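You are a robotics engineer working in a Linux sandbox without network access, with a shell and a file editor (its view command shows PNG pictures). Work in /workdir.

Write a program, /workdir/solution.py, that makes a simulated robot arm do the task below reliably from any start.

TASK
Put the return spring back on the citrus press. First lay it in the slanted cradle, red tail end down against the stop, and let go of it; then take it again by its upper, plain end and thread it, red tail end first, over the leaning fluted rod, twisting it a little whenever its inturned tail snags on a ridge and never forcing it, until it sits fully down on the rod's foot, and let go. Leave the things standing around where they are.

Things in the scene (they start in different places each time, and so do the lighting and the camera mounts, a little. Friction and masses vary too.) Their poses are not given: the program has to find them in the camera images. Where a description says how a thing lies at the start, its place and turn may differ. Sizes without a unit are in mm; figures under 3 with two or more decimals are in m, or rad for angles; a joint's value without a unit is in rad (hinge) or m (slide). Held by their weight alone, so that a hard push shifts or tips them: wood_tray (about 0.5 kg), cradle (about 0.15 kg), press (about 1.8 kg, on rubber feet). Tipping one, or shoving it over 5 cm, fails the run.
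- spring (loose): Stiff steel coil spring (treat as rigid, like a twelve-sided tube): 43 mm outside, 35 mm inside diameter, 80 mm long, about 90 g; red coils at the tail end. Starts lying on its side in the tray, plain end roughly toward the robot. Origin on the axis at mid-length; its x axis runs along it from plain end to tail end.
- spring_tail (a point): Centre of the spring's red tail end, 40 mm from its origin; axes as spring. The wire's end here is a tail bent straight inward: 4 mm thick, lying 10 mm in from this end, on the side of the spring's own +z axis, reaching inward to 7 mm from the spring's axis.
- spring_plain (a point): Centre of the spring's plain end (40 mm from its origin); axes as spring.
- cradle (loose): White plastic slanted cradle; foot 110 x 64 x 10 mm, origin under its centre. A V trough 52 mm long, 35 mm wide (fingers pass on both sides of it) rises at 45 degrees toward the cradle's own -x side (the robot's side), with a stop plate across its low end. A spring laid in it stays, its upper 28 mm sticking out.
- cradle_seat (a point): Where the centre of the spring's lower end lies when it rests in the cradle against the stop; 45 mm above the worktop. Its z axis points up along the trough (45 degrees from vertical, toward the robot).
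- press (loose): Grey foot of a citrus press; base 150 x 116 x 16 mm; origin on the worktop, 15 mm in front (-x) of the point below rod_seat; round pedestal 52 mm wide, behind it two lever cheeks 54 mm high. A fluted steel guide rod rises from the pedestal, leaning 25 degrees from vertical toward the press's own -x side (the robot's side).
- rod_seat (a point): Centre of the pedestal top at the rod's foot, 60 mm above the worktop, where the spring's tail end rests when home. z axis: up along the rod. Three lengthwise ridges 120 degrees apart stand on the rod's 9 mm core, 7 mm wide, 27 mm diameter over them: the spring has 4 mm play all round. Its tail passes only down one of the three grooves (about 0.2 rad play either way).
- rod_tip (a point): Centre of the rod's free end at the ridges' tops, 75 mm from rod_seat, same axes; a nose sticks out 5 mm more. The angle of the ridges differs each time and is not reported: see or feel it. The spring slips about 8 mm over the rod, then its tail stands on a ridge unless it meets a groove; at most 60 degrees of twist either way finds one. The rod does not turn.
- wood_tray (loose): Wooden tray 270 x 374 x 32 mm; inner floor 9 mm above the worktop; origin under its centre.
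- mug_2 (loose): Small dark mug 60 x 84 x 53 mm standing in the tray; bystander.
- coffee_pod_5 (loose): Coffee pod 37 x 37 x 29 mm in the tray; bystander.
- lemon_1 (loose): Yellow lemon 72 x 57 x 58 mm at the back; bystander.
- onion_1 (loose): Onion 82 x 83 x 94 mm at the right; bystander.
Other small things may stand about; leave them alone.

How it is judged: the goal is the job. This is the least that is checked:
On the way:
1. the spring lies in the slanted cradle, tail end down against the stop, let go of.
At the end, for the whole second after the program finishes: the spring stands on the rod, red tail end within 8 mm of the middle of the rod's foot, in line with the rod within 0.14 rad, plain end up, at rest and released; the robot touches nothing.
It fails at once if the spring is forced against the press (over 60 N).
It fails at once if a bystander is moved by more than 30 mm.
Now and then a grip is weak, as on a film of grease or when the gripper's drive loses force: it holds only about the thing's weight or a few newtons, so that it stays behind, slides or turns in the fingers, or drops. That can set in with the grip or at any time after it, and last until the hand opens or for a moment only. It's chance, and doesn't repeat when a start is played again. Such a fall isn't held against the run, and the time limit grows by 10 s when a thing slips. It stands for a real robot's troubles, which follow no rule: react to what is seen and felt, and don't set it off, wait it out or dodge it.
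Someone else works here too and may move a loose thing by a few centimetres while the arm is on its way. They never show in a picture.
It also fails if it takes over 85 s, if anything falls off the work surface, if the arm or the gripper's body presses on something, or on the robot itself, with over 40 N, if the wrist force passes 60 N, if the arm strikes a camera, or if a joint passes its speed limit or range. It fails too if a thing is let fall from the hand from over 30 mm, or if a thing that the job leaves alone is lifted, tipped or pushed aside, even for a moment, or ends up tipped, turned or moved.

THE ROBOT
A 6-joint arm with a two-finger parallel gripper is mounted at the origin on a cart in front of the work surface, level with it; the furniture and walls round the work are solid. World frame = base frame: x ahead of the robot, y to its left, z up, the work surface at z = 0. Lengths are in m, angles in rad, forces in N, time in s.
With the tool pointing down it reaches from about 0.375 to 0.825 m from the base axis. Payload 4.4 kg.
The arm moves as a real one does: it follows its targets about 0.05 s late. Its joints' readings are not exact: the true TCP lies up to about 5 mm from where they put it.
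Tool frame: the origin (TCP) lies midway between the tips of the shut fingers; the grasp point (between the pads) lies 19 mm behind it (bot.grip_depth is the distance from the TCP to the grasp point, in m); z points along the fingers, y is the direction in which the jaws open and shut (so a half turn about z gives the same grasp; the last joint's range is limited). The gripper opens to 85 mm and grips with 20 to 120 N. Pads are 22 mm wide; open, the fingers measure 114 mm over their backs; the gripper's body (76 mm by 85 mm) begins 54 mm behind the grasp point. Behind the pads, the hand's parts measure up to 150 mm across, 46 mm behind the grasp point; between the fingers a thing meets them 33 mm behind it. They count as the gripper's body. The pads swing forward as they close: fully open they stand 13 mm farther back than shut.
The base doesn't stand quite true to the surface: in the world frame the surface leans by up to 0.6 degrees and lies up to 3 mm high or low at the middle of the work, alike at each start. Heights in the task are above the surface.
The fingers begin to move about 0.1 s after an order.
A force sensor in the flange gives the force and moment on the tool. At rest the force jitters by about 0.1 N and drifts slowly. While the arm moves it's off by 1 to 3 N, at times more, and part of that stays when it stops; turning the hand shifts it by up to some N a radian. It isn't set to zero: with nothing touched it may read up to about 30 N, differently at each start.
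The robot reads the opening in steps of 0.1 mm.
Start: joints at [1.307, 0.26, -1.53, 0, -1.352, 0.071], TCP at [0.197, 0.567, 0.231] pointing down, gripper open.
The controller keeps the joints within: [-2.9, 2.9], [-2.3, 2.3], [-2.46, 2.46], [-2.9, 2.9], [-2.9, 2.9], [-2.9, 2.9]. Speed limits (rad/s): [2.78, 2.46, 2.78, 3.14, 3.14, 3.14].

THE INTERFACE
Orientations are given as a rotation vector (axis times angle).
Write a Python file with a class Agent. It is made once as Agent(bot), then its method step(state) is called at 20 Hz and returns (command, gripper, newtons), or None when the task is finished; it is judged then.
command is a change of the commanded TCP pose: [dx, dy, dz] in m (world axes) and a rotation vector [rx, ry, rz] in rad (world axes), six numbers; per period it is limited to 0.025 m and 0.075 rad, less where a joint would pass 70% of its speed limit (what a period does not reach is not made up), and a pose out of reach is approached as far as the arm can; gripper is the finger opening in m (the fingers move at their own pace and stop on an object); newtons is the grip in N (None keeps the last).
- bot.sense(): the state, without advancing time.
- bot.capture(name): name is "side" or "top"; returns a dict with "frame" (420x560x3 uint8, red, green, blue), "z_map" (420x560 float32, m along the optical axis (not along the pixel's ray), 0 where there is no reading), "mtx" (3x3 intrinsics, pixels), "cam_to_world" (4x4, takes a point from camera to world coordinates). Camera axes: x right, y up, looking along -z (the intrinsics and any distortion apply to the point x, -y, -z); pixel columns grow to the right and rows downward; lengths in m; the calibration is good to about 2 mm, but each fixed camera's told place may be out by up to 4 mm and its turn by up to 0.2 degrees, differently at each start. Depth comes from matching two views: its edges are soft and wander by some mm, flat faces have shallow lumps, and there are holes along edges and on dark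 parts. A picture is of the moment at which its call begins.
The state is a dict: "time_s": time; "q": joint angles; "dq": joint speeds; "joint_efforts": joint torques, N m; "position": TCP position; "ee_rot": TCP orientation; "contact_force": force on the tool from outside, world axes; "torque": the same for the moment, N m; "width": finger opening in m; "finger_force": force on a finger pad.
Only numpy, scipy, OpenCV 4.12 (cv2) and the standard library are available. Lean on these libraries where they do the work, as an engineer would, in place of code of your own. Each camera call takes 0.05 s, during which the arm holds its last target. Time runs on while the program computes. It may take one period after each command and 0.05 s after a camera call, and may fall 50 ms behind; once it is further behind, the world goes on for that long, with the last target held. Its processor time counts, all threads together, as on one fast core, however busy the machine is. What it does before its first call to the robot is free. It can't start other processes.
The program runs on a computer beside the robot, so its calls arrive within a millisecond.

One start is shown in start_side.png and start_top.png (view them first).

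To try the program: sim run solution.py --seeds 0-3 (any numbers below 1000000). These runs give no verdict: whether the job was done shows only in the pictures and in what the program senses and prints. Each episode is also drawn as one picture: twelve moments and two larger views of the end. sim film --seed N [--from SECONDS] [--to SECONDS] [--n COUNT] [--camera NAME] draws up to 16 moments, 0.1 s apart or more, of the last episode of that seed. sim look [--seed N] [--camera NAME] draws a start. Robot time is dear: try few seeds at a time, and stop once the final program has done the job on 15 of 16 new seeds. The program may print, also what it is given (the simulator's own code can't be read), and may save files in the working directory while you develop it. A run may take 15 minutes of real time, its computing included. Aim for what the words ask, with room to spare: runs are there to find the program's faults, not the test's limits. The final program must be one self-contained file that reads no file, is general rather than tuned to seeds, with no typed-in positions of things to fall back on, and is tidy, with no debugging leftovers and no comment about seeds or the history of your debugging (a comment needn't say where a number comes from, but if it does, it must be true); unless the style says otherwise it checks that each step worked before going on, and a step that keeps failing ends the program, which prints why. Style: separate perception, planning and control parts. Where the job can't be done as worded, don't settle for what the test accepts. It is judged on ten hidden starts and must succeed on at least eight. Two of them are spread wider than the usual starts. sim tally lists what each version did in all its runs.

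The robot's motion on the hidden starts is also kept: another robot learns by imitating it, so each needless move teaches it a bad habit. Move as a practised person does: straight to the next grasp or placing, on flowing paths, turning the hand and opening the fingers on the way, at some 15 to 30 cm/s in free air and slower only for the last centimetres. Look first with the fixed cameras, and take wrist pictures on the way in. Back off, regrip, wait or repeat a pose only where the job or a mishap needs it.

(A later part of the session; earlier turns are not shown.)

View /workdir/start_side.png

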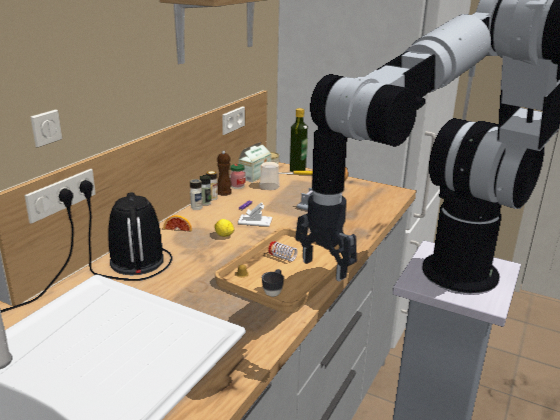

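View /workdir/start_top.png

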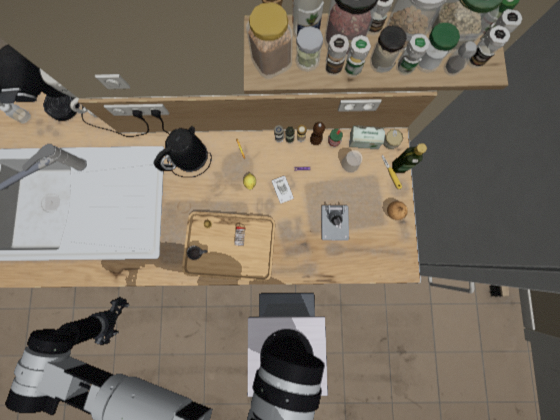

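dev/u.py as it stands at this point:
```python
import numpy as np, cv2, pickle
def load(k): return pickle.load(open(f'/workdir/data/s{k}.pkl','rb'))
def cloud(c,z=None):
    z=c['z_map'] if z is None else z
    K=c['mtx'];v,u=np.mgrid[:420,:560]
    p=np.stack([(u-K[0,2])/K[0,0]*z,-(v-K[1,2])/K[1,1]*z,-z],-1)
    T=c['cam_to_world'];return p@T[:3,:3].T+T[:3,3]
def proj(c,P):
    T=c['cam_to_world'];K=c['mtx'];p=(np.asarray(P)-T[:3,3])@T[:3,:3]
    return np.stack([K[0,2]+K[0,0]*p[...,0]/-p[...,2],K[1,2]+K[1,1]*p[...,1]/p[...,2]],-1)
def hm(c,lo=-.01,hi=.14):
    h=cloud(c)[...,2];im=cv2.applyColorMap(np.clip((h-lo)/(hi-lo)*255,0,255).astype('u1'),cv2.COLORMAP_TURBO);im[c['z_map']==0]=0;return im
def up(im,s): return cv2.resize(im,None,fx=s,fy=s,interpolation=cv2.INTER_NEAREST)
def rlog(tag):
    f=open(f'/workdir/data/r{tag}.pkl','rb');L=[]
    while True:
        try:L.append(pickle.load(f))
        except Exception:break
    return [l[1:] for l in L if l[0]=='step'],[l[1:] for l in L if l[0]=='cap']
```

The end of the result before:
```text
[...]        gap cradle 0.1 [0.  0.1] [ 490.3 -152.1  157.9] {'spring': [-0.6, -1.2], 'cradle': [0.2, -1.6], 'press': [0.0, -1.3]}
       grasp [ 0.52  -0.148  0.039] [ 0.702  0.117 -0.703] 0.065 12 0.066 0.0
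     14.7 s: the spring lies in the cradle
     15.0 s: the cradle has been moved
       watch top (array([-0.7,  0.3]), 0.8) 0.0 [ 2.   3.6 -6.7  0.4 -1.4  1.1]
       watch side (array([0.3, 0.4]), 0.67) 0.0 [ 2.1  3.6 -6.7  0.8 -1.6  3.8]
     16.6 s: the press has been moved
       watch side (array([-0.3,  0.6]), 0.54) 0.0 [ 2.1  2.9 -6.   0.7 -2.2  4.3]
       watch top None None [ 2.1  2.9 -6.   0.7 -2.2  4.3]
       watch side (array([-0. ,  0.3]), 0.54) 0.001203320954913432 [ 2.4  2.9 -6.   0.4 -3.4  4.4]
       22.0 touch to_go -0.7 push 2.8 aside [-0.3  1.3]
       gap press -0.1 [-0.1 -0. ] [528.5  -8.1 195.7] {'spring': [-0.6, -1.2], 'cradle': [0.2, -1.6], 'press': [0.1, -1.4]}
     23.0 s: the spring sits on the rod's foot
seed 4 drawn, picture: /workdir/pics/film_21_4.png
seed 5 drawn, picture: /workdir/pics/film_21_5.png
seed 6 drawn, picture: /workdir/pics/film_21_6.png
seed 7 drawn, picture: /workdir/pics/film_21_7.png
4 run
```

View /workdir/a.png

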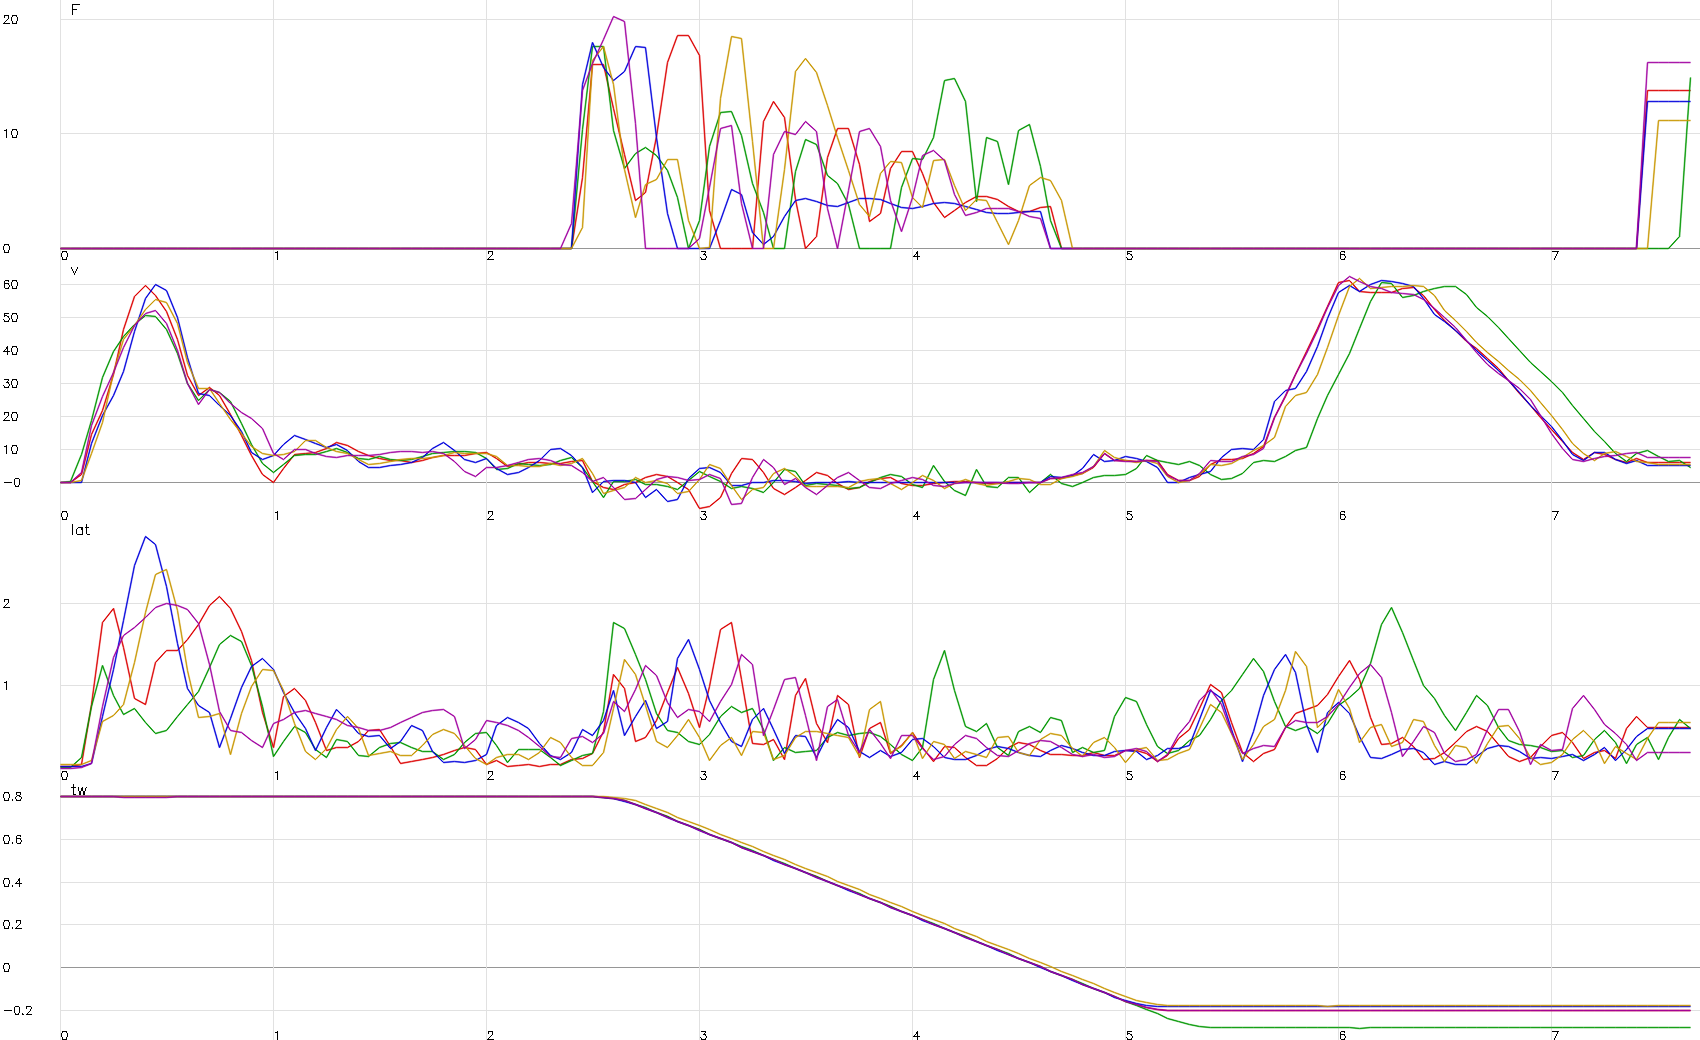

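```bash
cd /workdir/dev; cat > t10.py <<'E'
from u import *
from P import *
np.set_printoptions(precision=2,suppress=True,linewidth=160)
ims=[]
for tag in('024293','043864','018698'):
  log,caps=rlog(tag)
  top=View('top',caps[0][2]);S=Scene(top)
  for f in(S.cradle,S.press):
    p0=f.pose.copy()
    for n,st,c in caps:
      if n!='top':continue
      f.pose=p0;v=View(n,c);a=f.agreement(v,p0);m=f.follow([v]);e=f.edges(v,f.pose);r=f.misfit(v,f.pose,e)
      if m or np.abs(f.pose-p0)[:2].max()>.001:
        print(tag,f.name,'%.1f'%st['time_s'],m,(f.pose-p0)*1e3,a,f.agreement(v,f.pose),[(int(np.isclose(f.normals[e[0]],k).sum()),round(float(np.median(r[np.isclose(f.normals[e[0]],k)])),2)) for k in(1,-1,1j,-1j)])
        u0,v0=v.project(f.placed(np.zeros(3))).astype(int)-30;im=up(c['frame'][v0:v0+60,u0:u0+60,::-1].copy(),7)
        for q,o in zip(f.outline(v,f.pose),e[0]):cv2.circle(im,tuple(((q-[u0,v0]+.5)*7).astype(int)),1,(0,255,0) if o else (0,0,255),-1)
        ims.append(im)
log,caps=rlog('024293');print([(round(l[0]['time_s'],2),round(l[0]['width']*1e3,1),round(l[0]['finger_force'])) for l in log if 4.2<l[0]['time_s']<4.9])
top=View('top',caps[0][2]);S=Scene(top);sp=S.find_lying(top)[0];P=Planner(S,HandEye(S.worktop,.0187))
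for sl in(65,70,75,82,90,100):
  g=Grasp(.042,.007,np.radians(sl),.075);p=P.grasp_pose(sp,g);print(sl,reachable(p,.06),reachable(P.grasp_pose(S.cradle.seated(),g)),[P.clearance(p,P.hand_points(o),P.obstacles(m,sp))*1e3 for m,o in((.012,.075),(.006,.066),(0,.056))])
i,j=S.worktop.cells(sp.middle);ims.append(up(cv2.applyColorMap(np.clip(S.worktop.relief[i-30:i+30,j-30:j+30][::-1,::-1]*3000,0,255).astype('u1'),cv2.COLORMAP_TURBO),7))
ims.append(up(cv2.applyColorMap(np.clip(P.obstacles(0,sp)[i-30:i+30,j-30:j+30][::-1,::-1]*3000,0,255).astype('u1'),cv2.COLORMAP_TURBO),7))
while len(ims)%4:ims.append(ims[0]*0)
cv2.imwrite('../a.png',np.vstack([np.hstack(ims[i:i+4]) for i in range(0,len(ims),4)]))
E
python3 -W ignore t10.py
```

View /workdir/a.png

```text
024293 cradle 15.0 True [ 3.81 -4.22 10.21] 0.42105263157894735 0.3157894736842105 [(7, 0.09), (0, nan), (14, -0.13), (10, -0.17)]
024293 cradle 16.6 True [ 2.79 -4.59 22.04] 0.631578947368421 0.631578947368421 [(13, -0.01), (0, nan), (11, -0.2), (22, -0.09)]
024293 cradle 23.0 True [ 2.79 -4.82 18.48] 0.47368421052631576 0.47368421052631576 [(13, -0.01), (0, nan), (4, -0.22), (17, -0.03)]
043864 cradle 8.8 True [ 2.84 -0.83 11.65] 0.21052631578947367 0.47368421052631576 [(5, 0.01), (0, nan), (15, 0.02), (10, 0.01)]
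043864 cradle 10.3 False [ 0.7  -1.25  2.69] 1.0 1.0 [(13, -0.22), (13, -0.18), (25, -0.02), (25, -0.04)]
043864 cradle 16.6 False [ 0.64 -1.25  2.8 ] 1.0 1.0 [(13, -0.2), (13, -0.17), (25, -0.04), (25, -0.05)]
018698 cradle 10.6 True [ 3.4  -6.13 32.07] 0.21052631578947367 0.47368421052631576 [(6, -0.01), (0, nan), (13, -0.12), (11, -0.21)]
[(4.22, 75.0, 0), (4.27, 75.0, 0), (4.32, 75.0, 0), (4.37, 75.0, 0), (4.42, 75.0, 0), (4.47, 69.3, 0), (4.52, 62.2, 0), (4.57, 54.8, 3), (4.62, 53.1, 17), (4.67, 53.1, 17), (4.72, 53.1, 17), (4.77, 53.1, 17), (4.82, 58.9, 0), (4.87, 65.2, 0)]
65 True True [np.float64(-21.591490932670602), np.float64(3.010482205497912), np.float64(20.627859821031254)]
70 True True [np.float64(-20.99158025692635), np.float64(4.806837768934313), np.float64(21.078167337829427)]
75 True True [np.float64(-25.382578249170503), np.float64(6.496640392883772), np.float64(21.650500227095822)]
82 True True [np.float64(-24.275624720621035), np.float64(8.659039805537894), np.float64(22.648304073898245)]
90 True True [np.float64(-22.828533854767457), np.float64(10.802761442576095), np.float64(24.05165542429433)]
100 True True [np.float64(-20.788400645088263), np.float64(14.739738899204587), np.float64(22.34477052136992)]
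```

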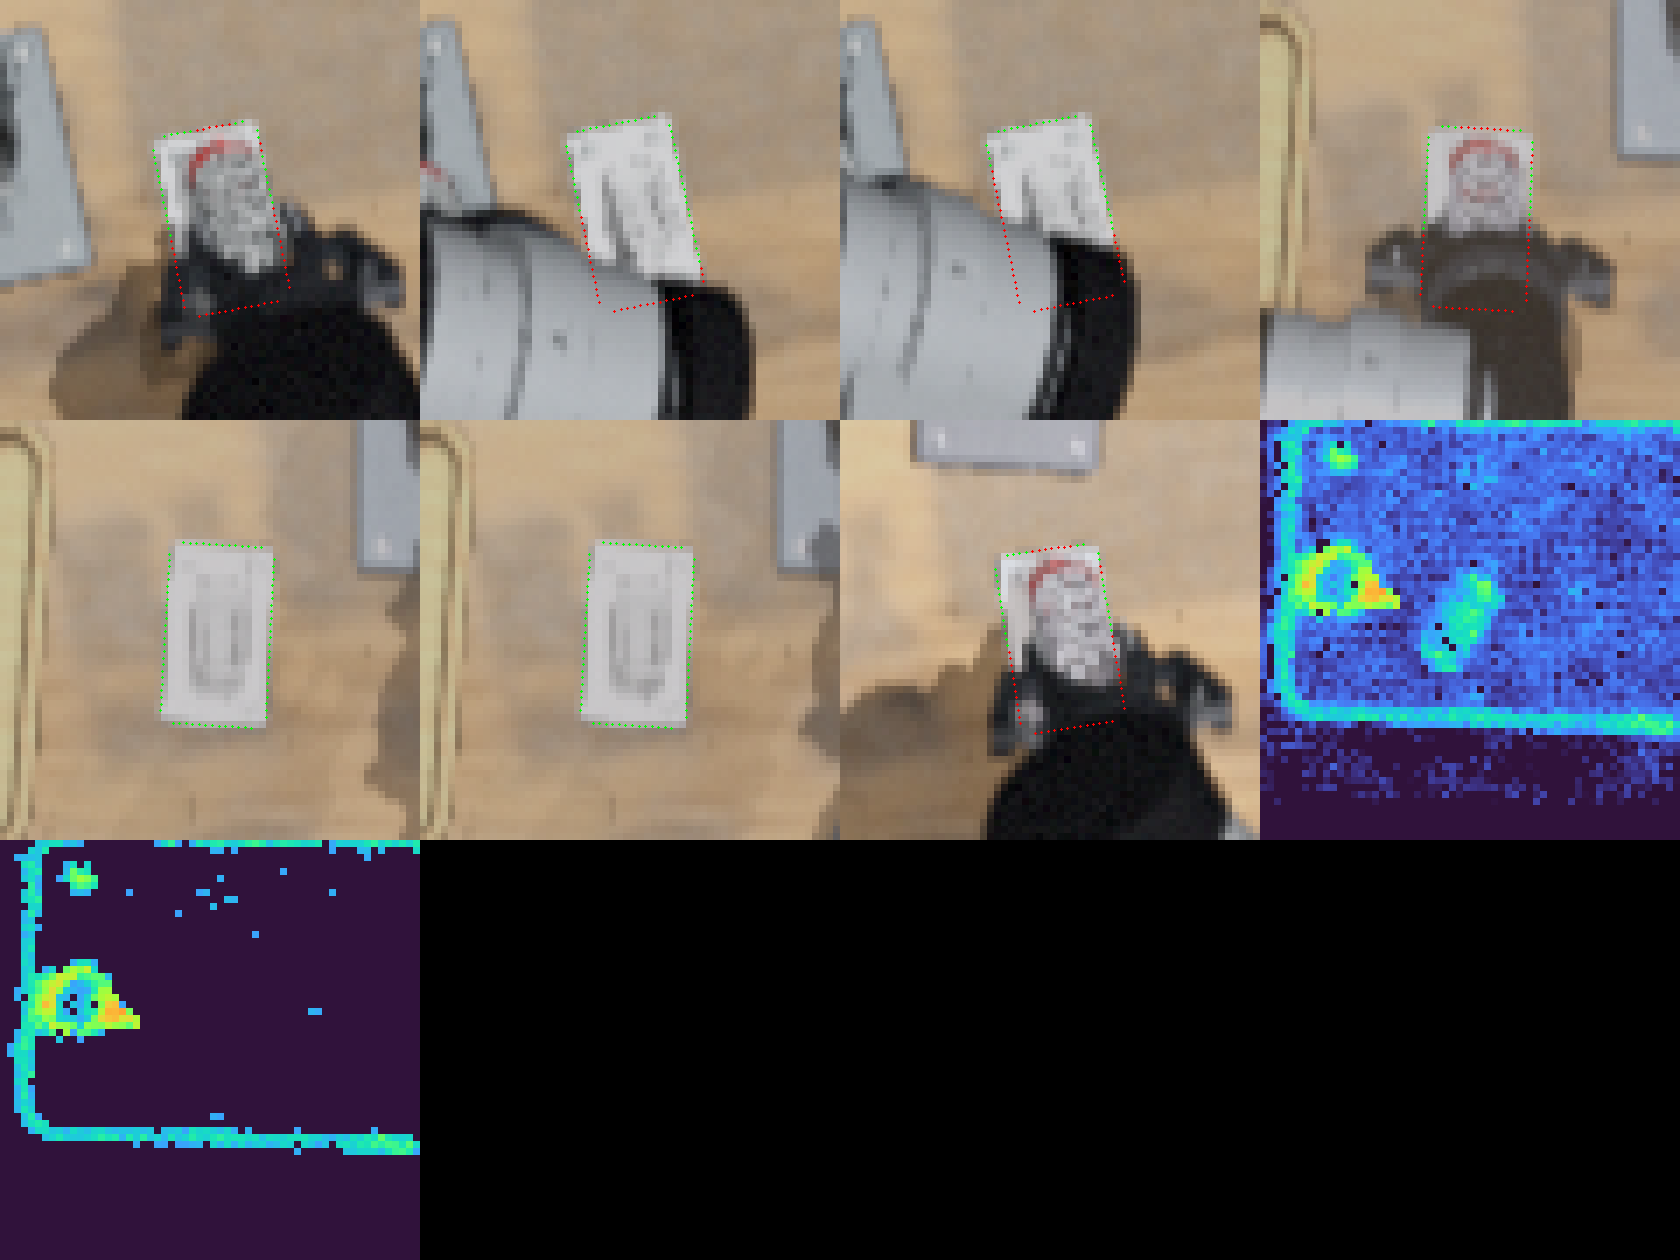

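```bash
cd /workdir/dev; cat > t11.py <<'E'
from u import *
from P import *
import glob,time
np.set_printoptions(precision=1,suppress=True,linewidth=160)
ims=[]
for fn in sorted(glob.glob('../data/r*.pkl')):
  tag=fn[-10:-4];log,caps=rlog(tag)
  top=View('top',caps[0][2]);S=Scene(top);S.line_up_on_spring(View('side',caps[1][2]),S.find_lying(top)[0]);f=S.press;p0=f.pose.copy()
  for (n,st,c),(n2,_,c2) in zip(caps,caps[1:]):
      if n!='top' or n2!='side':continue
      v=View(n,c);s=View(n2,c2);t0=time.time();m=S.track(f,[v,s]);dt=time.time()-t0;S.track(S.cradle,[v,View(n2,c2)])
      es=f.edges(s,f.pose)[0];et=f.edges(v,f.pose)[0]
      f.pose,keep=p0,f.pose;q=f.refine([s],p0);f.pose=keep
      print(tag,'%.1f'%st['time_s'],m,(f.pose-p0)*1e3,'top %.2f side %.2f'%(et.mean(),es.mean()),'sideonly',(q-p0)*1e3,S.shifts.get('press'),S.shifts.get('cradle'),S.shifts.get('spring'),'%.0f ms'%(dt*1e3))
      if m:
       for w,cc,e in((v,c,et),(s,c2,es)):
        u0,v0=w.project(f.placed(np.zeros(3))).astype(int)-35;im=up(cc['frame'][v0:v0+70,u0:u0+70,::-1].copy(),7)
        for q,o in zip(f.outline(w,f.pose),e):cv2.circle(im,tuple(((q-[u0,v0]+.5)*7).astype(int)),1,(0,255,0) if o else (0,0,255),-1)
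        ims.append(im)
if ims:cv2.imwrite('../a.png',np.hstack(ims))
E
python3 -W ignore t11.py
```

View /workdir/a.png

```text
003446 0.0 False [ 0.  0. -0.] top 1.00 side 0.12 sideonly [ 1.8 -2.7 -3.1] None None [-1.   3.1] 4 ms
003446 4.5 False [ 0.  -0.  -0.1] top 1.00 side 0.61 sideonly [ 0.  -0.1  1.4] [-1.6  2.6] [-1.7  2.3] [-1.   3.1] 7 ms
003446 11.2 False [-0.   0.  -1.4] top 0.76 side 0.61 sideonly [-0.   0.  -1.6] [-1.6  2.6] [-1.7  2.3] [-1.   3.1] 7 ms
003446 12.9 False [-0.   0.  -0.4] top 1.00 side 0.61 sideonly [-0.  -0.  -1.9] [-1.6  2.6] [-1.9  2.2] [-1.   3.1] 7 ms
003446 13.0 False [-0.   0.  -0.3] top 1.00 side 0.61 sideonly [-0.  -0.  -0.9] [-1.6  2.6] [-1.9  2.2] [-1.   3.1] 7 ms
003446 15.5 False [-0.   0.   0.2] top 0.96 side 0.61 sideonly [-0.  -0.  -1.1] [-1.6  2.6] [-1.9  2.2] [-1.   3.1] 7 ms
003446 17.1 False [-0.   0.   0.2] top 0.57 side 0.61 sideonly [-0.  -0.2  1.8] [-1.6  2.6] [-1.9  2.2] [-1.   3.1] 19 ms
012155 0.0 False [0.  0.  0.1] top 1.00 side 0.12 sideonly [-2.4  5.3 26.9] None [ 0.7 -0.9] [ 0.7 -1.6] 4 ms
012155 4.4 False [ 0.1 -0.   0.4] top 1.00 side 0.40 sideonly [ 0.2  0.8 19.6] [ 0.4 -0.6] [ 1.  -0.9] [ 0.7 -1.6] 7 ms
012155 9.6 False [ 0.1 -0.   0.4] top 0.51 side 0.62 sideonly [ 0.  -0.9  4. ] [ 0.4 -0.6] [ 1.  -0.9] [ 0.7 -1.6] 19 ms
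012155 11.7 False [ 0.  -0.2  0.9] top 0.61 side 0.62 sideonly [ 0.  -0.2  0.9] [ 0.5 -0.7] [ 0.7 -0.9] [ 0.7 -1.6] 11 ms
018698 0.0 False [-0.  -0.   0.2] top 1.00 side 0.62 sideonly [ 0.  -0.   1.5] [-0.5 -1.6] None [ 0.2 -1.7] 7 ms
018698 4.4 False [ 0.  -0.   0.1] top 1.00 side 0.50 sideonly [ 0.  -0.1 -0.4] [-0.6 -1.6] [-0.4 -2. ] [ 0.2 -1.7] 7 ms
018698 10.6 False [-0.  -0.   0.4] top 1.00 side 0.62 sideonly [ 0.  -0.   1.4] [-0.5 -1.6] [-0.4 -2. ] [ 0.2 -1.7] 7 ms
018698 12.4 False [-0.  -0.   0.4] top 0.09 side 0.62 sideonly [ 0.3  0.5 -7.2] [-0.5 -1.6] [-0.4 -2. ] [ 0.2 -1.7] 23 ms
024293 0.0 False [-0. -0. -0.] top 1.00 side 0.17 sideonly [-1.6 -3.6  3.4] None None [-0.6 -1.2] 4 ms
024293 5.6 False [ 0.   0.  -0.4] top 1.00 side 0.31 sideonly [ -0.   -0.5 -10. ] [ 0.2 -1.5] [ 0.  -1.6] [-0.6 -1.2] 7 ms
024293 5.8 False [-0.  0.  0.] top 1.00 side 0.28 sideonly [ 0.1 -0.7 -6.9] [ 0.2 -1.5] [-0.  -1.6] [-0.6 -1.2] 6 ms
024293 7.8 False [0.  0.  0.1] top 1.00 side 0.48 sideonly [ 0.  -0.1 -6.9] [ 0.  -1.3] [ 0.2 -1.6] [-0.6 -1.2] 7 ms
024293 15.0 False [ 0.  -0.  -0.1] top 1.00 side 0.61 sideonly [-0.  -0.  -3.2] [ 0.1 -1.4] [ 0.2 -1.6] [-0.6 -1.2] 7 ms
024293 16.6 True [ 0.2  0.1 -2.3] top 0.59 side 0.57 sideonly [ 0.3  0.1 -3.5] [ 0.1 -1.4] [ 0.4 -1.5] [-0.6 -1.2] 21 ms
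040996 0.0 False [ 0.   0.  -0.2] top 1.00 side 0.19 sideonly [ -0.1   0.7 -13.6] None [ 0.2 -0.8] [ 0.2 -0.8] 4 ms
040996 4.3 False [-0.  -0.  -0.1] top 1.00 side 0.38 sideonly [-0.  -0.1 -1.6] [ 0.1 -0.6] [ 0.2 -0.8] [ 0.2 -0.8] 7 ms
040996 10.3 False [-0.  -0.1 -0.2] top 0.97 side 0.62 sideonly [ -0.1  -0.2 -12.1] [ 0.2 -0.6] [ 0.2 -0.8] [ 0.2 -0.8] 7 ms
040996 12.0 False [-0.2 -0.  -0.9] top 0.64 side 0.62 sideonly [ -0.2  -0.1 -12. ] [ 0.1 -0.6] [ 0.2 -0.8] [ 0.2 -0.8] 11 ms
043864 0.0 False [ 0.  -0.   0.3] top 1.00 side 0.23 sideonly [-3.2  5.3 -1.3] None None [ 0.5 -0.5] 4 ms
043864 4.0 False [0.  0.  0.7] top 1.00 side 0.15 sideonly [-2.3  4.2 14.8] None [-0.   0.5] [ 0.5 -0.5] 4 ms
043864 8.8 False [-0.   0.1  1. ] top 1.00 side 0.23 sideonly [ -1.8  -2.  -23.5] None [-0.   0.5] [ 0.5 -0.5] 4 ms
043864 10.3 False [ 0.1 -0.2  4.5] top 0.73 side 0.46 sideonly [  0.4  -0.3 -17.8] [0.4 0.4] [0.3 0.4] [ 0.5 -0.5] 7 ms
045825 0.0 False [ 0.  -0.  -0.1] top 1.00 side 0.14 sideonly [  2.3  -2.8 -15.7] None None [1.2 2.7] 4 ms
045825 5.7 False [ 0.  -0.  -0.4] top 1.00 side 0.61 sideonly [ 0.1 -0.   1.5] [0.6 2.2] [0.8 2.4] [1.2 2.7] 7 ms
045825 5.9 False [ 0.  0. -1.] top 1.00 side 0.61 sideonly [0.1 0.  0.6] [0.6 2.2] [0.9 2.4] [1.2 2.7] 7 ms
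045825 7.7 False [0.  0.  0.1] top 1.00 side 0.37 sideonly [0.  0.2 7.7] [0.5 2.4] [0.9 2.4] [1.2 2.7] 7 ms
045825 13.6 False [ 0.  -0.  -0.4] top 1.00 side 0.47 sideonly [0.1 0.3 8.5] [0.5 2.3] [0.9 2.4] [1.2 2.7] 7 ms
045825 15.3 False [-0.   0.  -0.3] top 0.82 side 0.61 sideonly [0. 0. 6.] [0.6 2.2] [0.9 2.4] [1.2 2.7] 7 ms
103328 0.0 False [-0.   0.   0.3] top 1.00 side 0.39 sideonly [-0.1 -0.1 -1.8] [-1.8 -0.5] [-1.1 -0.4] [-1.1 -0.4] 7 ms
103328 4.1 False [-0.  -0.   0.4] top 1.00 side 0.12 sideonly [-2.  -0.9  4.7] [-1.8 -0.5] [-1.1 -0.4] [-1.1 -0.4] 4 ms
103328 9.5 False [-0.  -0.   0.4] top 1.00 side 0.46 sideonly [-0.  -0.1  1.8] [-1.8 -0.4] [-1.1 -0.4] [-1.1 -0.4] 7 ms
103328 11.1 False [-0.  -0.  -0.8] top 0.76 side 0.59 sideonly [-0.1 -0.  -6.4] [-1.6 -0.6] [-1.6 -0.6] [-1.1 -0.4] 11 ms
```

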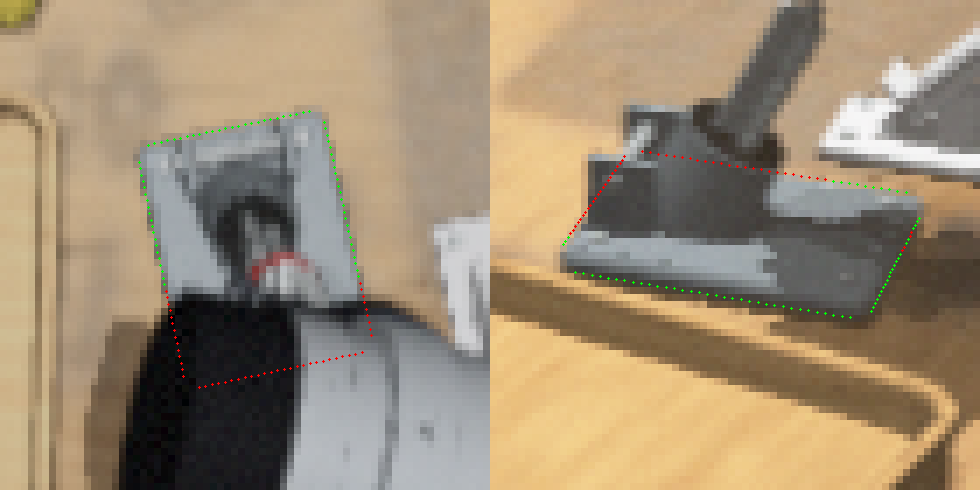

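```bash
cd /workdir; wc -l dev/src/*; cat dev/src/a_head.py dev/src/b_per.py
```

```bash
cd /workdir; cat dev/src/c_plan.py dev/src/d_ctl.py
```

```bash
cd /workdir; cat dev/src/e_job.py dev/src/z_log.py; cat dev/ed.py; sim tally
```

```text
   87 dev/src/a_head.py
  599 dev/src/b_per.py
  261 dev/src/c_plan.py
  250 dev/src/d_ctl.py
  344 dev/src/e_job.py
   45 dev/src/z_log.py
 1586 total
"""Put the return spring back on the citrus press.

The spring is picked up across its middle, laid in the slanted cradle, taken again by its
plain end and threaded over the fluted rod, twisting until its tail finds a groove.

Parts: perception (what is where), planning (grasps and paths), control (moving and feeling)
and the job, which strings them together. Things are placed in the top camera's frame; the
offset between that frame and the arm's own is learnt by watching the spring in the hand.
"""
from dataclasses import dataclass

import cv2
import numpy as np
from scipy.ndimage import map_coordinates
from scipy.optimize import approx_fprime, least_squares
from scipy.spatial.transform import Rotation

cv2.setNumThreads(1)

PERIOD = 0.05
UP = np.array([0.0, 0.0, 1.0])

SPRING_LENGTH = 0.080
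SPRING_RADIUS = 0.0215
WIRE = 0.004
RING_INSET = 0.005                # middle of the red coils, in from the tail end
TRAY_FLOOR = 0.009
ROD_LENGTH = 0.075


class Failure(Exception):
    """The job cannot go on."""


class Mishap(Exception):
    """A step went wrong in a way that may be put right."""


def unit(v):
    return v / np.linalg.norm(v, axis=-1, keepdims=True)


def turn(axis, angle):
    return Rotation.from_rotvec(np.multiply(axis, angle)).as_matrix()


def rotation_between(start, end):
    """Rotation vector, in world axes, that turns one orientation into another."""
    return Rotation.from_matrix(end @ start.T).as_rotvec()


def direction(yaw, dip=0.0):
    """Unit vector with the given heading, pointing `dip` below the horizontal."""
    return np.array([np.cos(yaw) * np.cos(dip), np.sin(yaw) * np.cos(dip), -np.sin(dip)])


def across(v, axis):
    """The part of v that is square to the unit vector `axis`."""
    return v - (v @ axis) * axis


@dataclass
class Spring:
    """A pose of the spring; its roll does not matter."""
    tail: np.ndarray              # centre of the red end
    axis: np.ndarray              # from the plain end to the tail end

    def point(self, inset):
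        return self.tail - inset * self.axis

    @property
    def ring(self):
        return self.point(RING_INSET)

    @property
    def middle(self):
        return self.point(SPRING_LENGTH / 2)

    def frame(self):
        """Columns: the axis, a level direction across it, and the upper side."""
        side = unit(np.cross(UP, self.axis) + [0, 1e-9, 0])
        return np.column_stack([self.axis, side, np.cross(self.axis, side)])

    def shifted(self, offset):
        return Spring(self.tail + offset, self.axis)


# ======================================================================================
# Perception
# ======================================================================================

def sample(image, px):
    return map_coordinates(image, [px[..., 1], px[..., 0]], order=1, mode="nearest")


def grow(mask, pixels):
    return cv2.dilate(mask.astype(np.uint8), np.ones((2 * pixels + 1,) * 2, np.uint8)) > 0


def in_reach(points):
    x, y = points[..., 0], points[..., 1]
    return (x > 0.3) & (np.hypot(x, y) < 0.92) & (np.abs(y) < 0.65)


class View:
    """One picture, with its geometry and colour features that shadows hardly change."""

    def __init__(self, name, shot):
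        self.name = name
        self.eye = shot["cam_to_world"][:3, 3]
        self.rot = shot["cam_to_world"][:3, :3] * [1, -1, -1]
        self.focal = np.diag(shot["mtx"])[:2]
        self.centre = shot["mtx"][:2, 2]
        self.shift = np.zeros(2)  # pixels; brings this camera into line with the top one
        self.depth = shot["z_map"]

        rows, cols = self.depth.shape
        u = ((np.arange(cols) - self.centre[0]) / self.focal[0]).astype(np.float32)
        v = ((np.arange(rows) - self.centre[1]) / self.focal[1]).astype(np.float32)
        k = self.rot[2].astype(np.float32)
        height = np.float32(self.eye[2]) + self.depth * (k[0] * u + k[1] * v[:, None] + k[2])
        self.height = np.where(self.depth > 0, height, np.float32(-1))

        glare = np.percentile(shot["frame"][::5, ::5].reshape(-1, 3), 1.5, axis=0)
        r, g, b = (np.maximum(c.astype(np.float32) - float(black), 0)
                   for c, black in zip(cv2.split(shot["frame"]), glare))
        self.light = r + g + b + 1
        self.warmth = (r - b) / (self.light + 15)             # wood high, grey and white nil
        self.red = np.clip(np.minimum(r - 2 * g + b, 2 * (r - b)), 0, None)
        worktop = np.abs(self.height[::3, ::3]) < 0.012
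        self.wood = np.percentile(self.warmth[::3, ::3][worktop], 60)
        self.lit = np.median(self.light[::3, ::3][worktop])
        self.dark = self.light < 0.17 * self.lit
        self.hidden = grow(self.dark | (self.height > 0.17), 1)   # the arm may be in front

    def project(self, points):
        p = (points - self.eye) @ self.rot
        return p[..., :2] / p[..., 2:] * self.focal + self.centre + self.shift

    def rays(self, px):
        xy = (px - self.centre - self.shift) / self.focal
        return np.concatenate([xy, np.ones_like(xy[..., :1])], -1) @ self.rot.T

    def at_height(self, px, z):
        d = self.rays(px)
        return self.eye + d * ((z - self.eye[2]) / d[..., 2])[..., None]

    def cloud(self, mask):
        v, u = np.nonzero(mask & (self.depth > 0))
        return self.eye + self.rays(np.c_[u, v]) * self.depth[v, u, None]

    def cells(self, px):
        px = np.rint(px).astype(int)
        rows, cols = self.depth.shape
        return np.clip(px[..., 1], 0, rows - 1), np.clip(px[..., 0], 0, cols - 1)


class Worktop:
    """The work surface as a plane, and a map of how high things stand on it."""
    CELL = 0.006
    CORNER = np.array([0.2, -0.75])
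    SHAPE = (135, 250)

    def __init__(self, top):
        points = top.cloud((np.abs(top.height) < 0.02) & (top.warmth > 0.5 * top.wood))
        points = points[in_reach(points)][::3]
        terms = np.c_[points[:, :2], np.ones(len(points))]
        keep = np.ones(len(points), bool)
        for tolerance in (0.008, 0.006, 0.005, 0.005, 0.005, 0.005):
            self.plane = np.linalg.lstsq(terms[keep], points[keep, 2], rcond=None)[0]
            keep = np.abs(terms @ self.plane - points[:, 2]) < tolerance
        self.middle = points.mean(0)
        self.lean = turn([self.plane[1], -self.plane[0], 0], 1.0)
        self.relief = np.zeros(self.SHAPE, np.float32)
        self.survey(top)

    def z(self, points):
        return points[..., :2] @ self.plane[:2] + self.plane[2]

    def cells(self, points):
        index = np.rint((points[..., :2] - self.CORNER) / self.CELL).astype(int)
        return tuple(np.clip(index[..., k], 0, self.SHAPE[k] - 1) for k in (0, 1))

    def survey(self, top):
        """Renew the map wherever the arm does not hide the worktop."""
        _, labels = cv2.connectedComponents(grow(top.hidden, 1).astype(np.uint8))
        arm = np.isin(labels, np.unique(labels[top.height > 0.6]))
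        rough = np.abs(top.height - cv2.medianBlur(top.height, 3)) > 0.02
        points = top.cloud(~grow(arm, 2) & ~rough & (top.height > -0.03))
        cells = self.cells(points)
        self.relief[cells] = 0
        np.maximum.at(self.relief, cells, (points[:, 2] - self.z(points)).astype(np.float32))

    def floor_near(self, point):
        """Height of what a thing at `point` lies on: the worktop or the tray's floor."""
        i, j = self.cells(point)
        patch = self.relief[max(i - 10, 0):i + 11, max(j - 10, 0):j + 11]
        in_tray = np.percentile(patch, 25) > TRAY_FLOOR / 2
        return self.z(point) + (TRAY_FLOOR if in_tray else 0.0)


class Fixture:
    """A pale or grey thing on an oblong foot, placed by that foot's outline on the wood.

    Its pose is (x, y, yaw) of the foot's middle. `span` is the foot's underside and top,
    `body` the corners of a box round what stands on it. The seat for the spring's tail end
    leans toward its -x.
    """

    def __init__(self, name, size, span, rounding, body, seat, lean):
        self.name, self.size, self.span, self.rounding = name, size, span, rounding
        self.body, self.local_seat, self.seat_lean = np.array(body), np.array(seat), lean
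        self.worktop = self.pose = None
        points, normals = [], []
        for normal, half, length in ((1, size[0] / 2, size[1]), (1j, size[1] / 2, size[0])):
            run = np.arange(0, length - 0.0139, 0.004)
            for n in (normal, -normal):
                points.append(n * (half + 1j * (run - run.mean())))
                normals.append(np.full(len(run), n, complex))
        self.points, self.normals = np.concatenate(points), np.concatenate(normals)

    def placed(self, points):
        rot = self.worktop.lean @ turn(UP, self.pose[2])
        return np.r_[self.pose[:2], self.worktop.z(self.pose)] + points @ rot.T

    def seated(self):
        """The spring's pose when it rests on the seat."""
        seat, ahead = self.placed(self.local_seat + [np.zeros(3), direction(0, np.pi / 2 - self.seat_lean)])
        return Spring(seat, ahead - seat)

    def silhouette(self, view):
        """Mask of the pixels that the fixture may cover."""
        mask = np.zeros(view.depth.shape, np.uint8)
        foot = np.array([[-0.5, -0.5, 0], [0.5, 0.5, 1]]) * [*self.size, self.span[1]]
        for box in (foot, self.body):
            corners = np.stack(np.meshgrid(*box.T), -1).reshape(-1, 3)
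            cv2.fillConvexPoly(mask, cv2.convexHull(np.rint(view.project(self.placed(corners))).astype(np.int32)), 1)
        return mask > 0

    def exposed(self, view, yaw):
        """Which points of the outline its own body does not hide from the camera."""
        ray = turn(UP, -yaw) @ unit(view.eye - self.placed(np.zeros(3))) + 1e-9
        points = np.c_[self.points.real, self.points.imag, np.full(len(self.points), self.span[1])]
        reach = (self.body[:, None] - points) / ray
        return reach.min(0).max(1).clip(0) > reach.max(0).min(1)

    def outline(self, view, pose, offset=0j, every=1):
        """Pixels of the foot's silhouette; `offset` is outward + 1j * along the edge."""
        pose = np.asarray(pose)
        spin = np.exp(1j * pose[..., 2:])
        normal = self.normals[::every] * spin
        p = pose[..., :1] + 1j * pose[..., 1:2] + self.points[::every] * spin + offset * normal
        toward = ((view.eye[0] + 1j * view.eye[1] - p) * normal.conj()).real
        slope = np.arctan2(toward, view.eye[2])
        r = self.rounding
        p = p - normal * r * (1 - np.cos(slope))
        z = np.where(toward > 0, self.span[0] + r, self.span[1] - r) - r * np.sin(slope)
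        points = np.stack([p.real, p.imag, z], -1)
        points[..., 2] += self.worktop.z(points)
        return view.project(points)

    def edges(self, view, pose):
        """Where the outline is really seen: (which points, their pixels, their normals)."""
        px = self.outline(view, pose)
        normal = unit(self.outline(view, pose, 0.001j) - px)[:, ::-1] * [1, -1]
        normal *= np.sign(((self.outline(view, pose, 0.001) - px) * normal).sum(1))[:, None]
        steps = np.linspace(-2.5, 2.5, 11)
        line = px[:, None] + steps[:, None] * normal[:, None]
        warmth, light = sample(view.warmth, line), sample(view.light, line)
        inner, outer = warmth[:, :2].mean(1), warmth[:, -2:].mean(1)
        found = (~view.hidden[view.cells(line)].any(1) & (inner < 0.3 * view.wood)
                 & (outer > 0.5 * view.wood) & (outer < 2 * view.wood))
        if view.name == "side":
            found &= self.exposed(view, pose[2])
        share = np.clip((outer[:, None] - warmth) / np.maximum(outer - inner, 1e-3)[:, None], 0, 1)
        foot = share / light[:, :2].mean(1)[:, None]
        cover = foot / (foot + (1 - share) / light[:, -2:].mean(1)[:, None])
        px = px + (np.trapezoid(cover, steps, axis=1) + steps[0])[:, None] * normal
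        return found, px[found], normal[found]

    def misfit(self, view, pose, edges):
        found, px, normal = edges
        return ((self.outline(view, pose)[found] - px) * normal).sum(1)

    def agreement(self, view, poses, slip=0.0):
        """For each pose, how much of the outline is confirmed less how much is refuted."""
        cool = np.where(view.hidden, np.nan, view.warmth < 0.4 * view.wood)
        inner = cool[view.cells(self.outline(view, poses, -0.007, 4) + slip)]
        outer = cool[view.cells(self.outline(view, poses, 0.007, 4) + slip)]
        votes = np.nan_to_num(inner * (2 - outer) - 1)
        return (votes[..., self.exposed(view, self.pose[2])[::4]] if view.name == "side" else votes).mean(-1)

    def refine(self, views, pose):
        """Fit the pose to the edges; the old pose holds only what they leave open."""
        start, slack = pose, np.array([0.004, 0.004, 0.04])
        for _ in range(4):
            seen = [(view, self.edges(view, pose)) for view in views]

            def misfit(step):
                tried = pose + step * slack
                return np.concatenate([self.misfit(view, tried, edges) for view, edges in seen]
                                      + [0.3 * (tried - start) / slack])

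            step = least_squares(misfit, np.zeros(3), loss="soft_l1", f_scale=0.4, xtol=0.02, ftol=0.01).x
            pose = pose + step * slack
            if np.abs(step).max() < 0.1:
                break
        return pose

    def find(self, worktop, top):
        self.worktop = worktop
        cool = (top.warmth < 0.4 * top.wood) & (top.height < 0.16)
        core = (cv2.blur(cool.astype(np.float32), (11, 11)) > 0.8) & (top.height > 0.02)
        v, u = np.nonzero(core[::2, ::2])
        centres = top.at_height(2 * np.c_[u, v], self.span[1])
        centres = centres[in_reach(centres), :2]
        yaws = np.arange(-1.2, 1.21, 0.1)
        poses = np.c_[np.repeat(centres, len(yaws), 0), np.tile(yaws, len(centres))]
        scores = self.agreement(top, poses)
        if not len(scores) or scores.max() < 0.6:
            raise Failure(f"the {self.name} is not to be seen")
        self.pose = self.refine([top], poses[scores.argmax()])

    def follow(self, views):
        """Find the fixture again if it has been moved; says whether it has."""
        def score(poses):
            return sum(self.agreement(view, poses) for view in views)

        here = score(self.pose)
        if here < 0.8 * len(views):
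            reach = np.arange(-0.07, 0.0701, 0.007)
            grid = np.stack(np.meshgrid(reach, reach, [0.0]), -1).reshape(-1, 3)
            best = self.pose + grid[score(self.pose + grid).argmax()]
            near = np.arange(-0.008, 0.0081, 0.004)
            grid = np.stack(np.meshgrid(near, near, np.arange(-0.3, 0.31, 0.075)), -1).reshape(-1, 3)
            scores = score(best + grid)
            if scores.max() > max(here + 0.2, 0.35):
                self.pose = self.refine(views, best + grid[scores.argmax()])
< truncated lines 346-405 >
            angle = 2 * np.pi * (self.TURNS + roll)
            radius = SPRING_RADIUS - WIRE / 2
            wire = spring.tail + np.c_[-self.INSET, radius * np.cos(angle), radius * np.sin(angle)] @ frame.T
            px = (view.project(wire) - centre + self.HALF + 0.5) * self.ZOOM - 0.5
            px = np.rint(16 * px).astype(int).tolist()
            canvas = np.zeros((size * self.ZOOM, size * self.ZOOM, 3), np.uint8)
            for i in np.argsort(-np.linalg.norm(wire[1:] - view.eye, axis=1)):
                colour = (255, 0, 0) if self.TURNS[i] < self.RED_TURNS else (0, 255, 0)
                cv2.line(canvas, px[i], px[i + 1], colour, max(width - 1, 1), cv2.LINE_8, 4)
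            cover += cv2.resize(canvas, (size, size), interpolation=cv2.INTER_AREA)
        cover = cv2.GaussianBlur(cover / (255 * len(rolls)), (0, 0), 0.55)
        return cover[..., 0], cover[..., 1]

    def blocked(self, view, spring):
        """Pixels in which something may stand between the camera and the red coils."""
        distance = (spring.ring - view.eye) @ view.rot[:, 2]
        nearer = (view.depth > 0) & (view.depth < distance - 0.09)
        return (view.dark | (grow(nearer, 3) & (view.depth < distance - 0.09))) & (view.red < 25)

    def sight(self, view, spring, reach, wood=None):
        """Look for the spring within `reach` pixels of where it should be.

        Given the mask `wood` of where wood lies behind, the plain coils are fitted too and
        give its direction.
        """
        on_wood = wood is not None
        red, plain = self.draw(view, spring)
        if red.max() < 0.2:
            return None
        red = np.minimum(red / (0.7 * red.max()), 1)
        expected = view.project(spring.ring)
        start = np.rint(expected)
        core = red[self.HALF - 11:self.HALF + 12, self.HALF - 11:self.HALF + 12]
        window = cv2.getRectSubPix(view.red, (2 * (reach + 11) + 1,) * 2, start.tolist())
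        likeness = cv2.matchTemplate(np.clip(window - 12, 0, 70), core - core.mean(), cv2.TM_CCORR)
        corner = cv2.minMaxLoc(likeness)[3]
        start = start + corner - reach

        near = grow(red > 0.15, 2)
        v, u = np.nonzero(grow(red + plain > 0.15, 3) if on_wood else near)
        offsets, near = np.c_[u, v] - self.HALF, near[v, u]
        cells = view.cells(start + offsets)
        peak = np.sort(view.red[cells][near])[-4:].mean()
        if peak < 0.07 * view.lit:
            return None
        seen_red = np.clip((view.red[cells] / peak - 0.08) / 0.62, 0, 1)
        clear = ~self.blocked(view, spring)[cells]
        if clear[red[v, u] > 0.3].mean() < 0.75:
            return None
        if on_wood:
            plain = cv2.GaussianBlur(plain, (0, 0), 0.7)
            body = clear & ~near & (wood & ~grow(view.dark, 2))[cells]
            on_wood = plain[v, u][body].sum() > 0.3 * plain.sum()
        if on_wood:
            ground = np.percentile(view.warmth[cells][body], 80)
            seen_plain = np.clip(1 - view.warmth[cells] / max(ground, 0.5 * view.wood), 0, 1)

        def residual(x):
            swing = x[2] if on_wood else 0.0
            c, s = np.cos(swing), np.sin(swing)
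            px = (offsets - x[:2]) @ [[c, -s], [s, c]] + self.HALF
            miss = (sample(red, px) - seen_red)[near & clear]
            return np.r_[miss, (sample(plain, px) - seen_plain)[body]] if on_wood else miss

        scale = [1, 1, 0.08] if on_wood else [1, 1]
        fit = least_squares(residual, np.zeros(len(scale)), x_scale=scale, max_nfev=10,
                            jac=lambda x: approx_fprime(x, residual, 0.1 * np.array(scale)))
        drawn = (red[v, u][near & clear] ** 2).sum() + ((plain[v, u][body] ** 2).sum() if on_wood else 0)
        match = 1 - 2 * fit.cost / drawn
        if match < 0.35:
            return None
        along = view.project(spring.point(SPRING_LENGTH)) - expected
        slant = np.arctan2(along[1], along[0]) + fit.x[2] if on_wood else np.nan
        return Sighting(view, start + fit.x[:2], slant, match)


class Scene:
    """What the cameras have told about the worktop, the cradle, the press and the spring."""

    def __init__(self, top):
        self.worktop = Worktop(top)
        self.cradle = Fixture("cradle", size=(0.110, 0.064), span=(0.0, 0.010), rounding=0.003,
                              body=[(-0.036, -0.022, 0.0), (0.042, 0.022, 0.075)],
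                              seat=(0.030, 0.0, 0.045), lean=np.radians(45))
        self.press = Fixture("press", size=(0.149, 0.115), span=(0.002, 0.016), rounding=0.005,
                             body=[(-0.032, -0.040, 0.0), (0.080, 0.040, 0.070)],
                             seat=(0.005, 0.0, 0.060), lean=np.radians(25))
        for fixture in (self.cradle, self.press):
            fixture.find(self.worktop, top)
        self.model = SpringModel()
        self.shifts = {}          # the side camera's shift, as measured on each thing

    def line_up(self, view, name):
        if view.name == "side":
            known = [self.shifts[n] for n in (name, "cradle", "press", "spring") if n in self.shifts]
            view.shift = known[0] if known else np.zeros(2)
        return view

    def line_up_on_spring(self, side, spring):
        seen = self.model.sight(side, spring, 6, self.wood(side))
        if seen:
            self.shifts["spring"] = seen.ring - side.project(spring.ring)

    def track(self, fixture, views):
        """Bring a fixture's pose up to date and line the side camera up on it; says if it moved."""
        named = {view.name: self.line_up(view, fixture.name) for view in views}
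        top, side = named.get("top"), named.get("side")
        moved = bool(top) and fixture.follow([top])
        if top and fixture.edges(top, fixture.pose)[0].mean() > 0.6:
            shift = fixture.side_shift(side, 2 if self.shifts else 5) if side else None
            if shift is not None:
                side.shift = self.shifts[fixture.name] = shift
        elif side and self.shifts:
            moved |= fixture.follow(views)
        return moved

    def wood(self, view):
        return ~grow(self.cradle.silhouette(view) | self.press.silhouette(view), 1)

    def lying(self, ring, yaw):
        ring = np.r_[ring[:2], self.worktop.floor_near(ring - 0.035 * direction(yaw)) + SPRING_RADIUS]
        return Spring(ring + RING_INSET * direction(yaw), direction(yaw))

    def settle(self, views, spring, reach):
        """Refine the pose of a spring that lies free: (spring, match), or None.

        It keeps its height and slope unless two views show that it rests on something. The
        match counts for less if only its red end shows.
        """
        def posed(x):
            axis = direction(x[3], x[4])
            return Spring(x[:3] + RING_INSET * axis, axis)

        start = x = np.r_[spring.ring, np.arctan2(spring.axis[1], spring.axis[0]), -np.arcsin(spring.axis[2])]
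        slack = np.array([0.05, 0.05, 0.002, 0.4, 0.04])
        woods = [self.wood(view) for view in views]
        for reach in (reach, 2, 2):
            sightings = [self.model.sight(view, posed(x), reach, wood) for view, wood in zip(views, woods)]
            sightings = [s for s in sightings if s]
            if not sightings:
                return None
            before = x
            x = least_squares(lambda p: np.concatenate([s.misfit(posed(p)) for s in sightings]
                                                       + [2 * np.arctan((p - start) / slack / 2)]),
                              x, x_scale=slack, max_nfev=8).x
            if np.all(np.abs(x - before) < [0.005, 0.005, 0.005, 0.06, 0.1]):
                break
        return posed(x), max(s.match - 0.3 * np.isnan(s.slant) for s in sightings)

    def red_spots(self, view):
        """Centres of the red patches that are about as big as the spring's end."""
        red = (view.red > 0.05 * view.lit) & (view.red > 0.1 * view.light) & (view.height < 0.16)
        _, _, stats, centres = cv2.connectedComponentsWithStats(grow(red, 1).astype(np.uint8))
        extent = stats[:, 2:4].max(1)
        centres = centres[(extent >= 6) & (extent <= 24)]
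        return centres[in_reach(view.at_height(centres, 0.03))]

    def find_lying(self, view):
        """Search a whole picture for the spring lying on its side: (spring, match), or None."""
        found = []
        yaws = np.arange(-np.pi, np.pi, np.pi / 18)
        body = np.add.outer(np.linspace(-0.068, -0.012, 10), 1j * np.linspace(-0.017, 0.017, 5)).ravel()
        body = np.outer(np.exp(1j * yaws), body)
        body = np.stack([body.real, body.imag, np.zeros(body.shape)], -1)
        grey = np.where(view.hidden | ~self.wood(view), 0.28, np.clip(1 - view.warmth / view.wood, 0, 0.7))
        for spot in self.red_spots(view):
            ring = view.at_height(spot, 0.03)
            ring = view.at_height(spot, self.worktop.floor_near(ring) + SPRING_RADIUS)
            greyness = grey[view.cells(view.project(ring + body))].mean(1)
            peaks = np.flatnonzero((greyness >= np.roll(greyness, 1)) & (greyness > np.roll(greyness, -1))
                                   & (greyness > 0.3))
            for i in peaks[np.argsort(-greyness[peaks])][:2]:
                found.append(self.settle([view], self.lying(ring, yaws[i]), 5))
        return max((f for f in found if f and f[1] > 0.62), key=lambda f: f[1], default=None)

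    def find_standing(self, top, side):
        """Search for the spring standing on its tail end: (spring, match), or None."""
        found = []
        for spot in self.red_spots(side):
            tail = side.at_height(spot, self.worktop.floor_near(side.at_height(spot, 0.0)) + RING_INSET)
            spring = Spring(np.r_[tail[:2], self.worktop.floor_near(tail)], -UP)
            seen = self.model.sight(side, spring, 5, self.wood(side))
            if seen and seen.match > 0.62 and abs(seen.slant + np.pi / 2) < 0.25:
                spring = Spring(side.at_height(seen.ring, spring.ring[2]) - RING_INSET * UP, -UP)
                above = self.model.sight(top, spring, 3, self.wood(top))
                if above:
                    spring = Spring(top.at_height(above.ring, spring.ring[2]) - RING_INSET * UP, -UP)
                found.append((spring, seen.match))
        return max(found, key=lambda f: f[1], default=None)

    def gap(self, fixture, views, most):
        """How far the spring stands off a fixture's seat, along it; None if it is not there."""
        seated = fixture.seated()
        for view in views:
            line = view.project(np.array([seated.ring, seated.point(RING_INSET + 0.01)]))
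            per_metre = (line[1] - line[0]) / 0.01
            reach = int(most / 2 * np.linalg.norm(per_metre)) + 3
            seen = self.model.sight(view, seated.shifted(-most / 2 * seated.axis), reach)
            if seen:
                gap = (seen.ring - line[0]) @ per_metre / (per_metre @ per_metre)
                if -0.006 < gap < most and np.linalg.norm(seen.ring - line[0] - gap * per_metre) < 2.3:
                    return gap
        return None


class HandEye:
    """Kalman filter for the arm's offset in the cameras' frame and the spring's seat in the hand.

    State: offset (3), the spring's slide on the pads (tool x, z) and its swivel between them.
    """

    def __init__(self, worktop, grip_depth):
        self.pads = np.array([0, 0, -grip_depth])
        self.state = np.r_[0, 0, worktop.z(worktop.middle), 0, 0, 0]
        self.cov = np.diag(np.square([0.005, 0.005, 0.003, 0, 0, 0]))
        self.local = self.last = None

    @property
    def offset(self):
        return self.state[:3]

    def travel(self, position, rot):
        """The arm's error changes with its posture."""
        if self.last is not None:
            way = (np.linalg.norm(position - self.last[0]) / 0.3
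                   + Rotation.from_matrix(rot @ self.last[1].T).magnitude() / 0.7)
            self.cov[:3, :3] += np.eye(3) * 0.001 ** 2 * (way + 0.1)
        self.last = position, rot

    def take(self, spring, position, rot, doubt):
        """The jaws have closed on a spring that was seen at `spring`, squaring it between them."""
        self.travel(position, rot)
        flat = np.array([1, 0, 1])
        axis = unit(rot.T @ spring.axis * flat)
        middle = rot.T @ (spring.middle - position - self.offset) * flat
        self.local = Spring(middle + SPRING_LENGTH / 2 * axis, axis)
        spread = np.vstack([np.eye(3), -rot.T[[0, 2]], np.zeros(3)])
        self.cov = spread @ self.cov[:3, :3] @ spread.T + np.diag(np.square([0, 0, 0, doubt, doubt, 0.01]))
        self.state[3:] = 0

    def in_hand(self, state=None):
        state = self.state if state is None else state
        swivel = turn([0, 1, 0], state[5])
        return Spring(self.pads + swivel @ (self.local.tail - self.pads) + [state[3], 0, state[4]],
                      swivel @ self.local.axis)

    def held(self, position, rot, state=None):
        state = self.state if state is None else state
        local = self.in_hand(state)
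        return Spring(position + state[:3] + rot @ local.tail, rot @ local.axis)

    def watch(self, model, view, position, rot, loose=False):
        """Look for the held spring and learn from it; returns how far it has slipped, None if unseen.

        `loose` says that it may have been pushed along the pads.
        """
        self.travel(position, rot)
        before = self.in_hand()
        seen, swivel = model.sight(view, self.held(position, rot), 7), 0.0
        if not seen and view.name == "side":
            tries = [(model.sight(view, self.held(position, rot, self.state + [0, 0, 0, 0, 0, a]), 9), a)
                     for a in (-0.8, -0.4, 0.4, 0.8)]
            seen, swivel = max((t for t in tries if t[0]), key=lambda t: t[0].match, default=(None, 0.0))
        if not seen:
            return None

        def misfit(state):
            return seen.misfit(self.held(position, rot, state))

        miss, slope = misfit(self.state), approx_fprime(self.state, misfit, 1e-5)
        slipped = miss @ np.linalg.solve(slope @ self.cov @ slope.T + np.eye(2), miss) > 25
        if slipped and view.name == "top":
            return None
        if slipped or loose:
            along = np.r_[0, 0, 0, before.axis[[0, 2]], 0]
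            self.cov += 0.008 ** 2 * np.outer(along, along)
        if slipped:
            self.cov[3:, 3:] += np.diag(np.square([0.004, 0.004, 0.3]))
        prior = self.state
        self.state = prior + [0, 0, 0, 0, 0, swivel]
        for _ in range(3):
            miss, slope = misfit(self.state), approx_fprime(self.state, misfit, 1e-5)
            gain = self.cov @ slope.T @ np.linalg.inv(slope @ self.cov @ slope.T + np.eye(2))
            self.state = prior - gain @ (miss + slope @ (prior - self.state))
        self.cov = (np.eye(6) - gain @ slope) @ self.cov
        return np.linalg.norm(self.in_hand().tail - before.tail) if slipped or loose else 0.0
```

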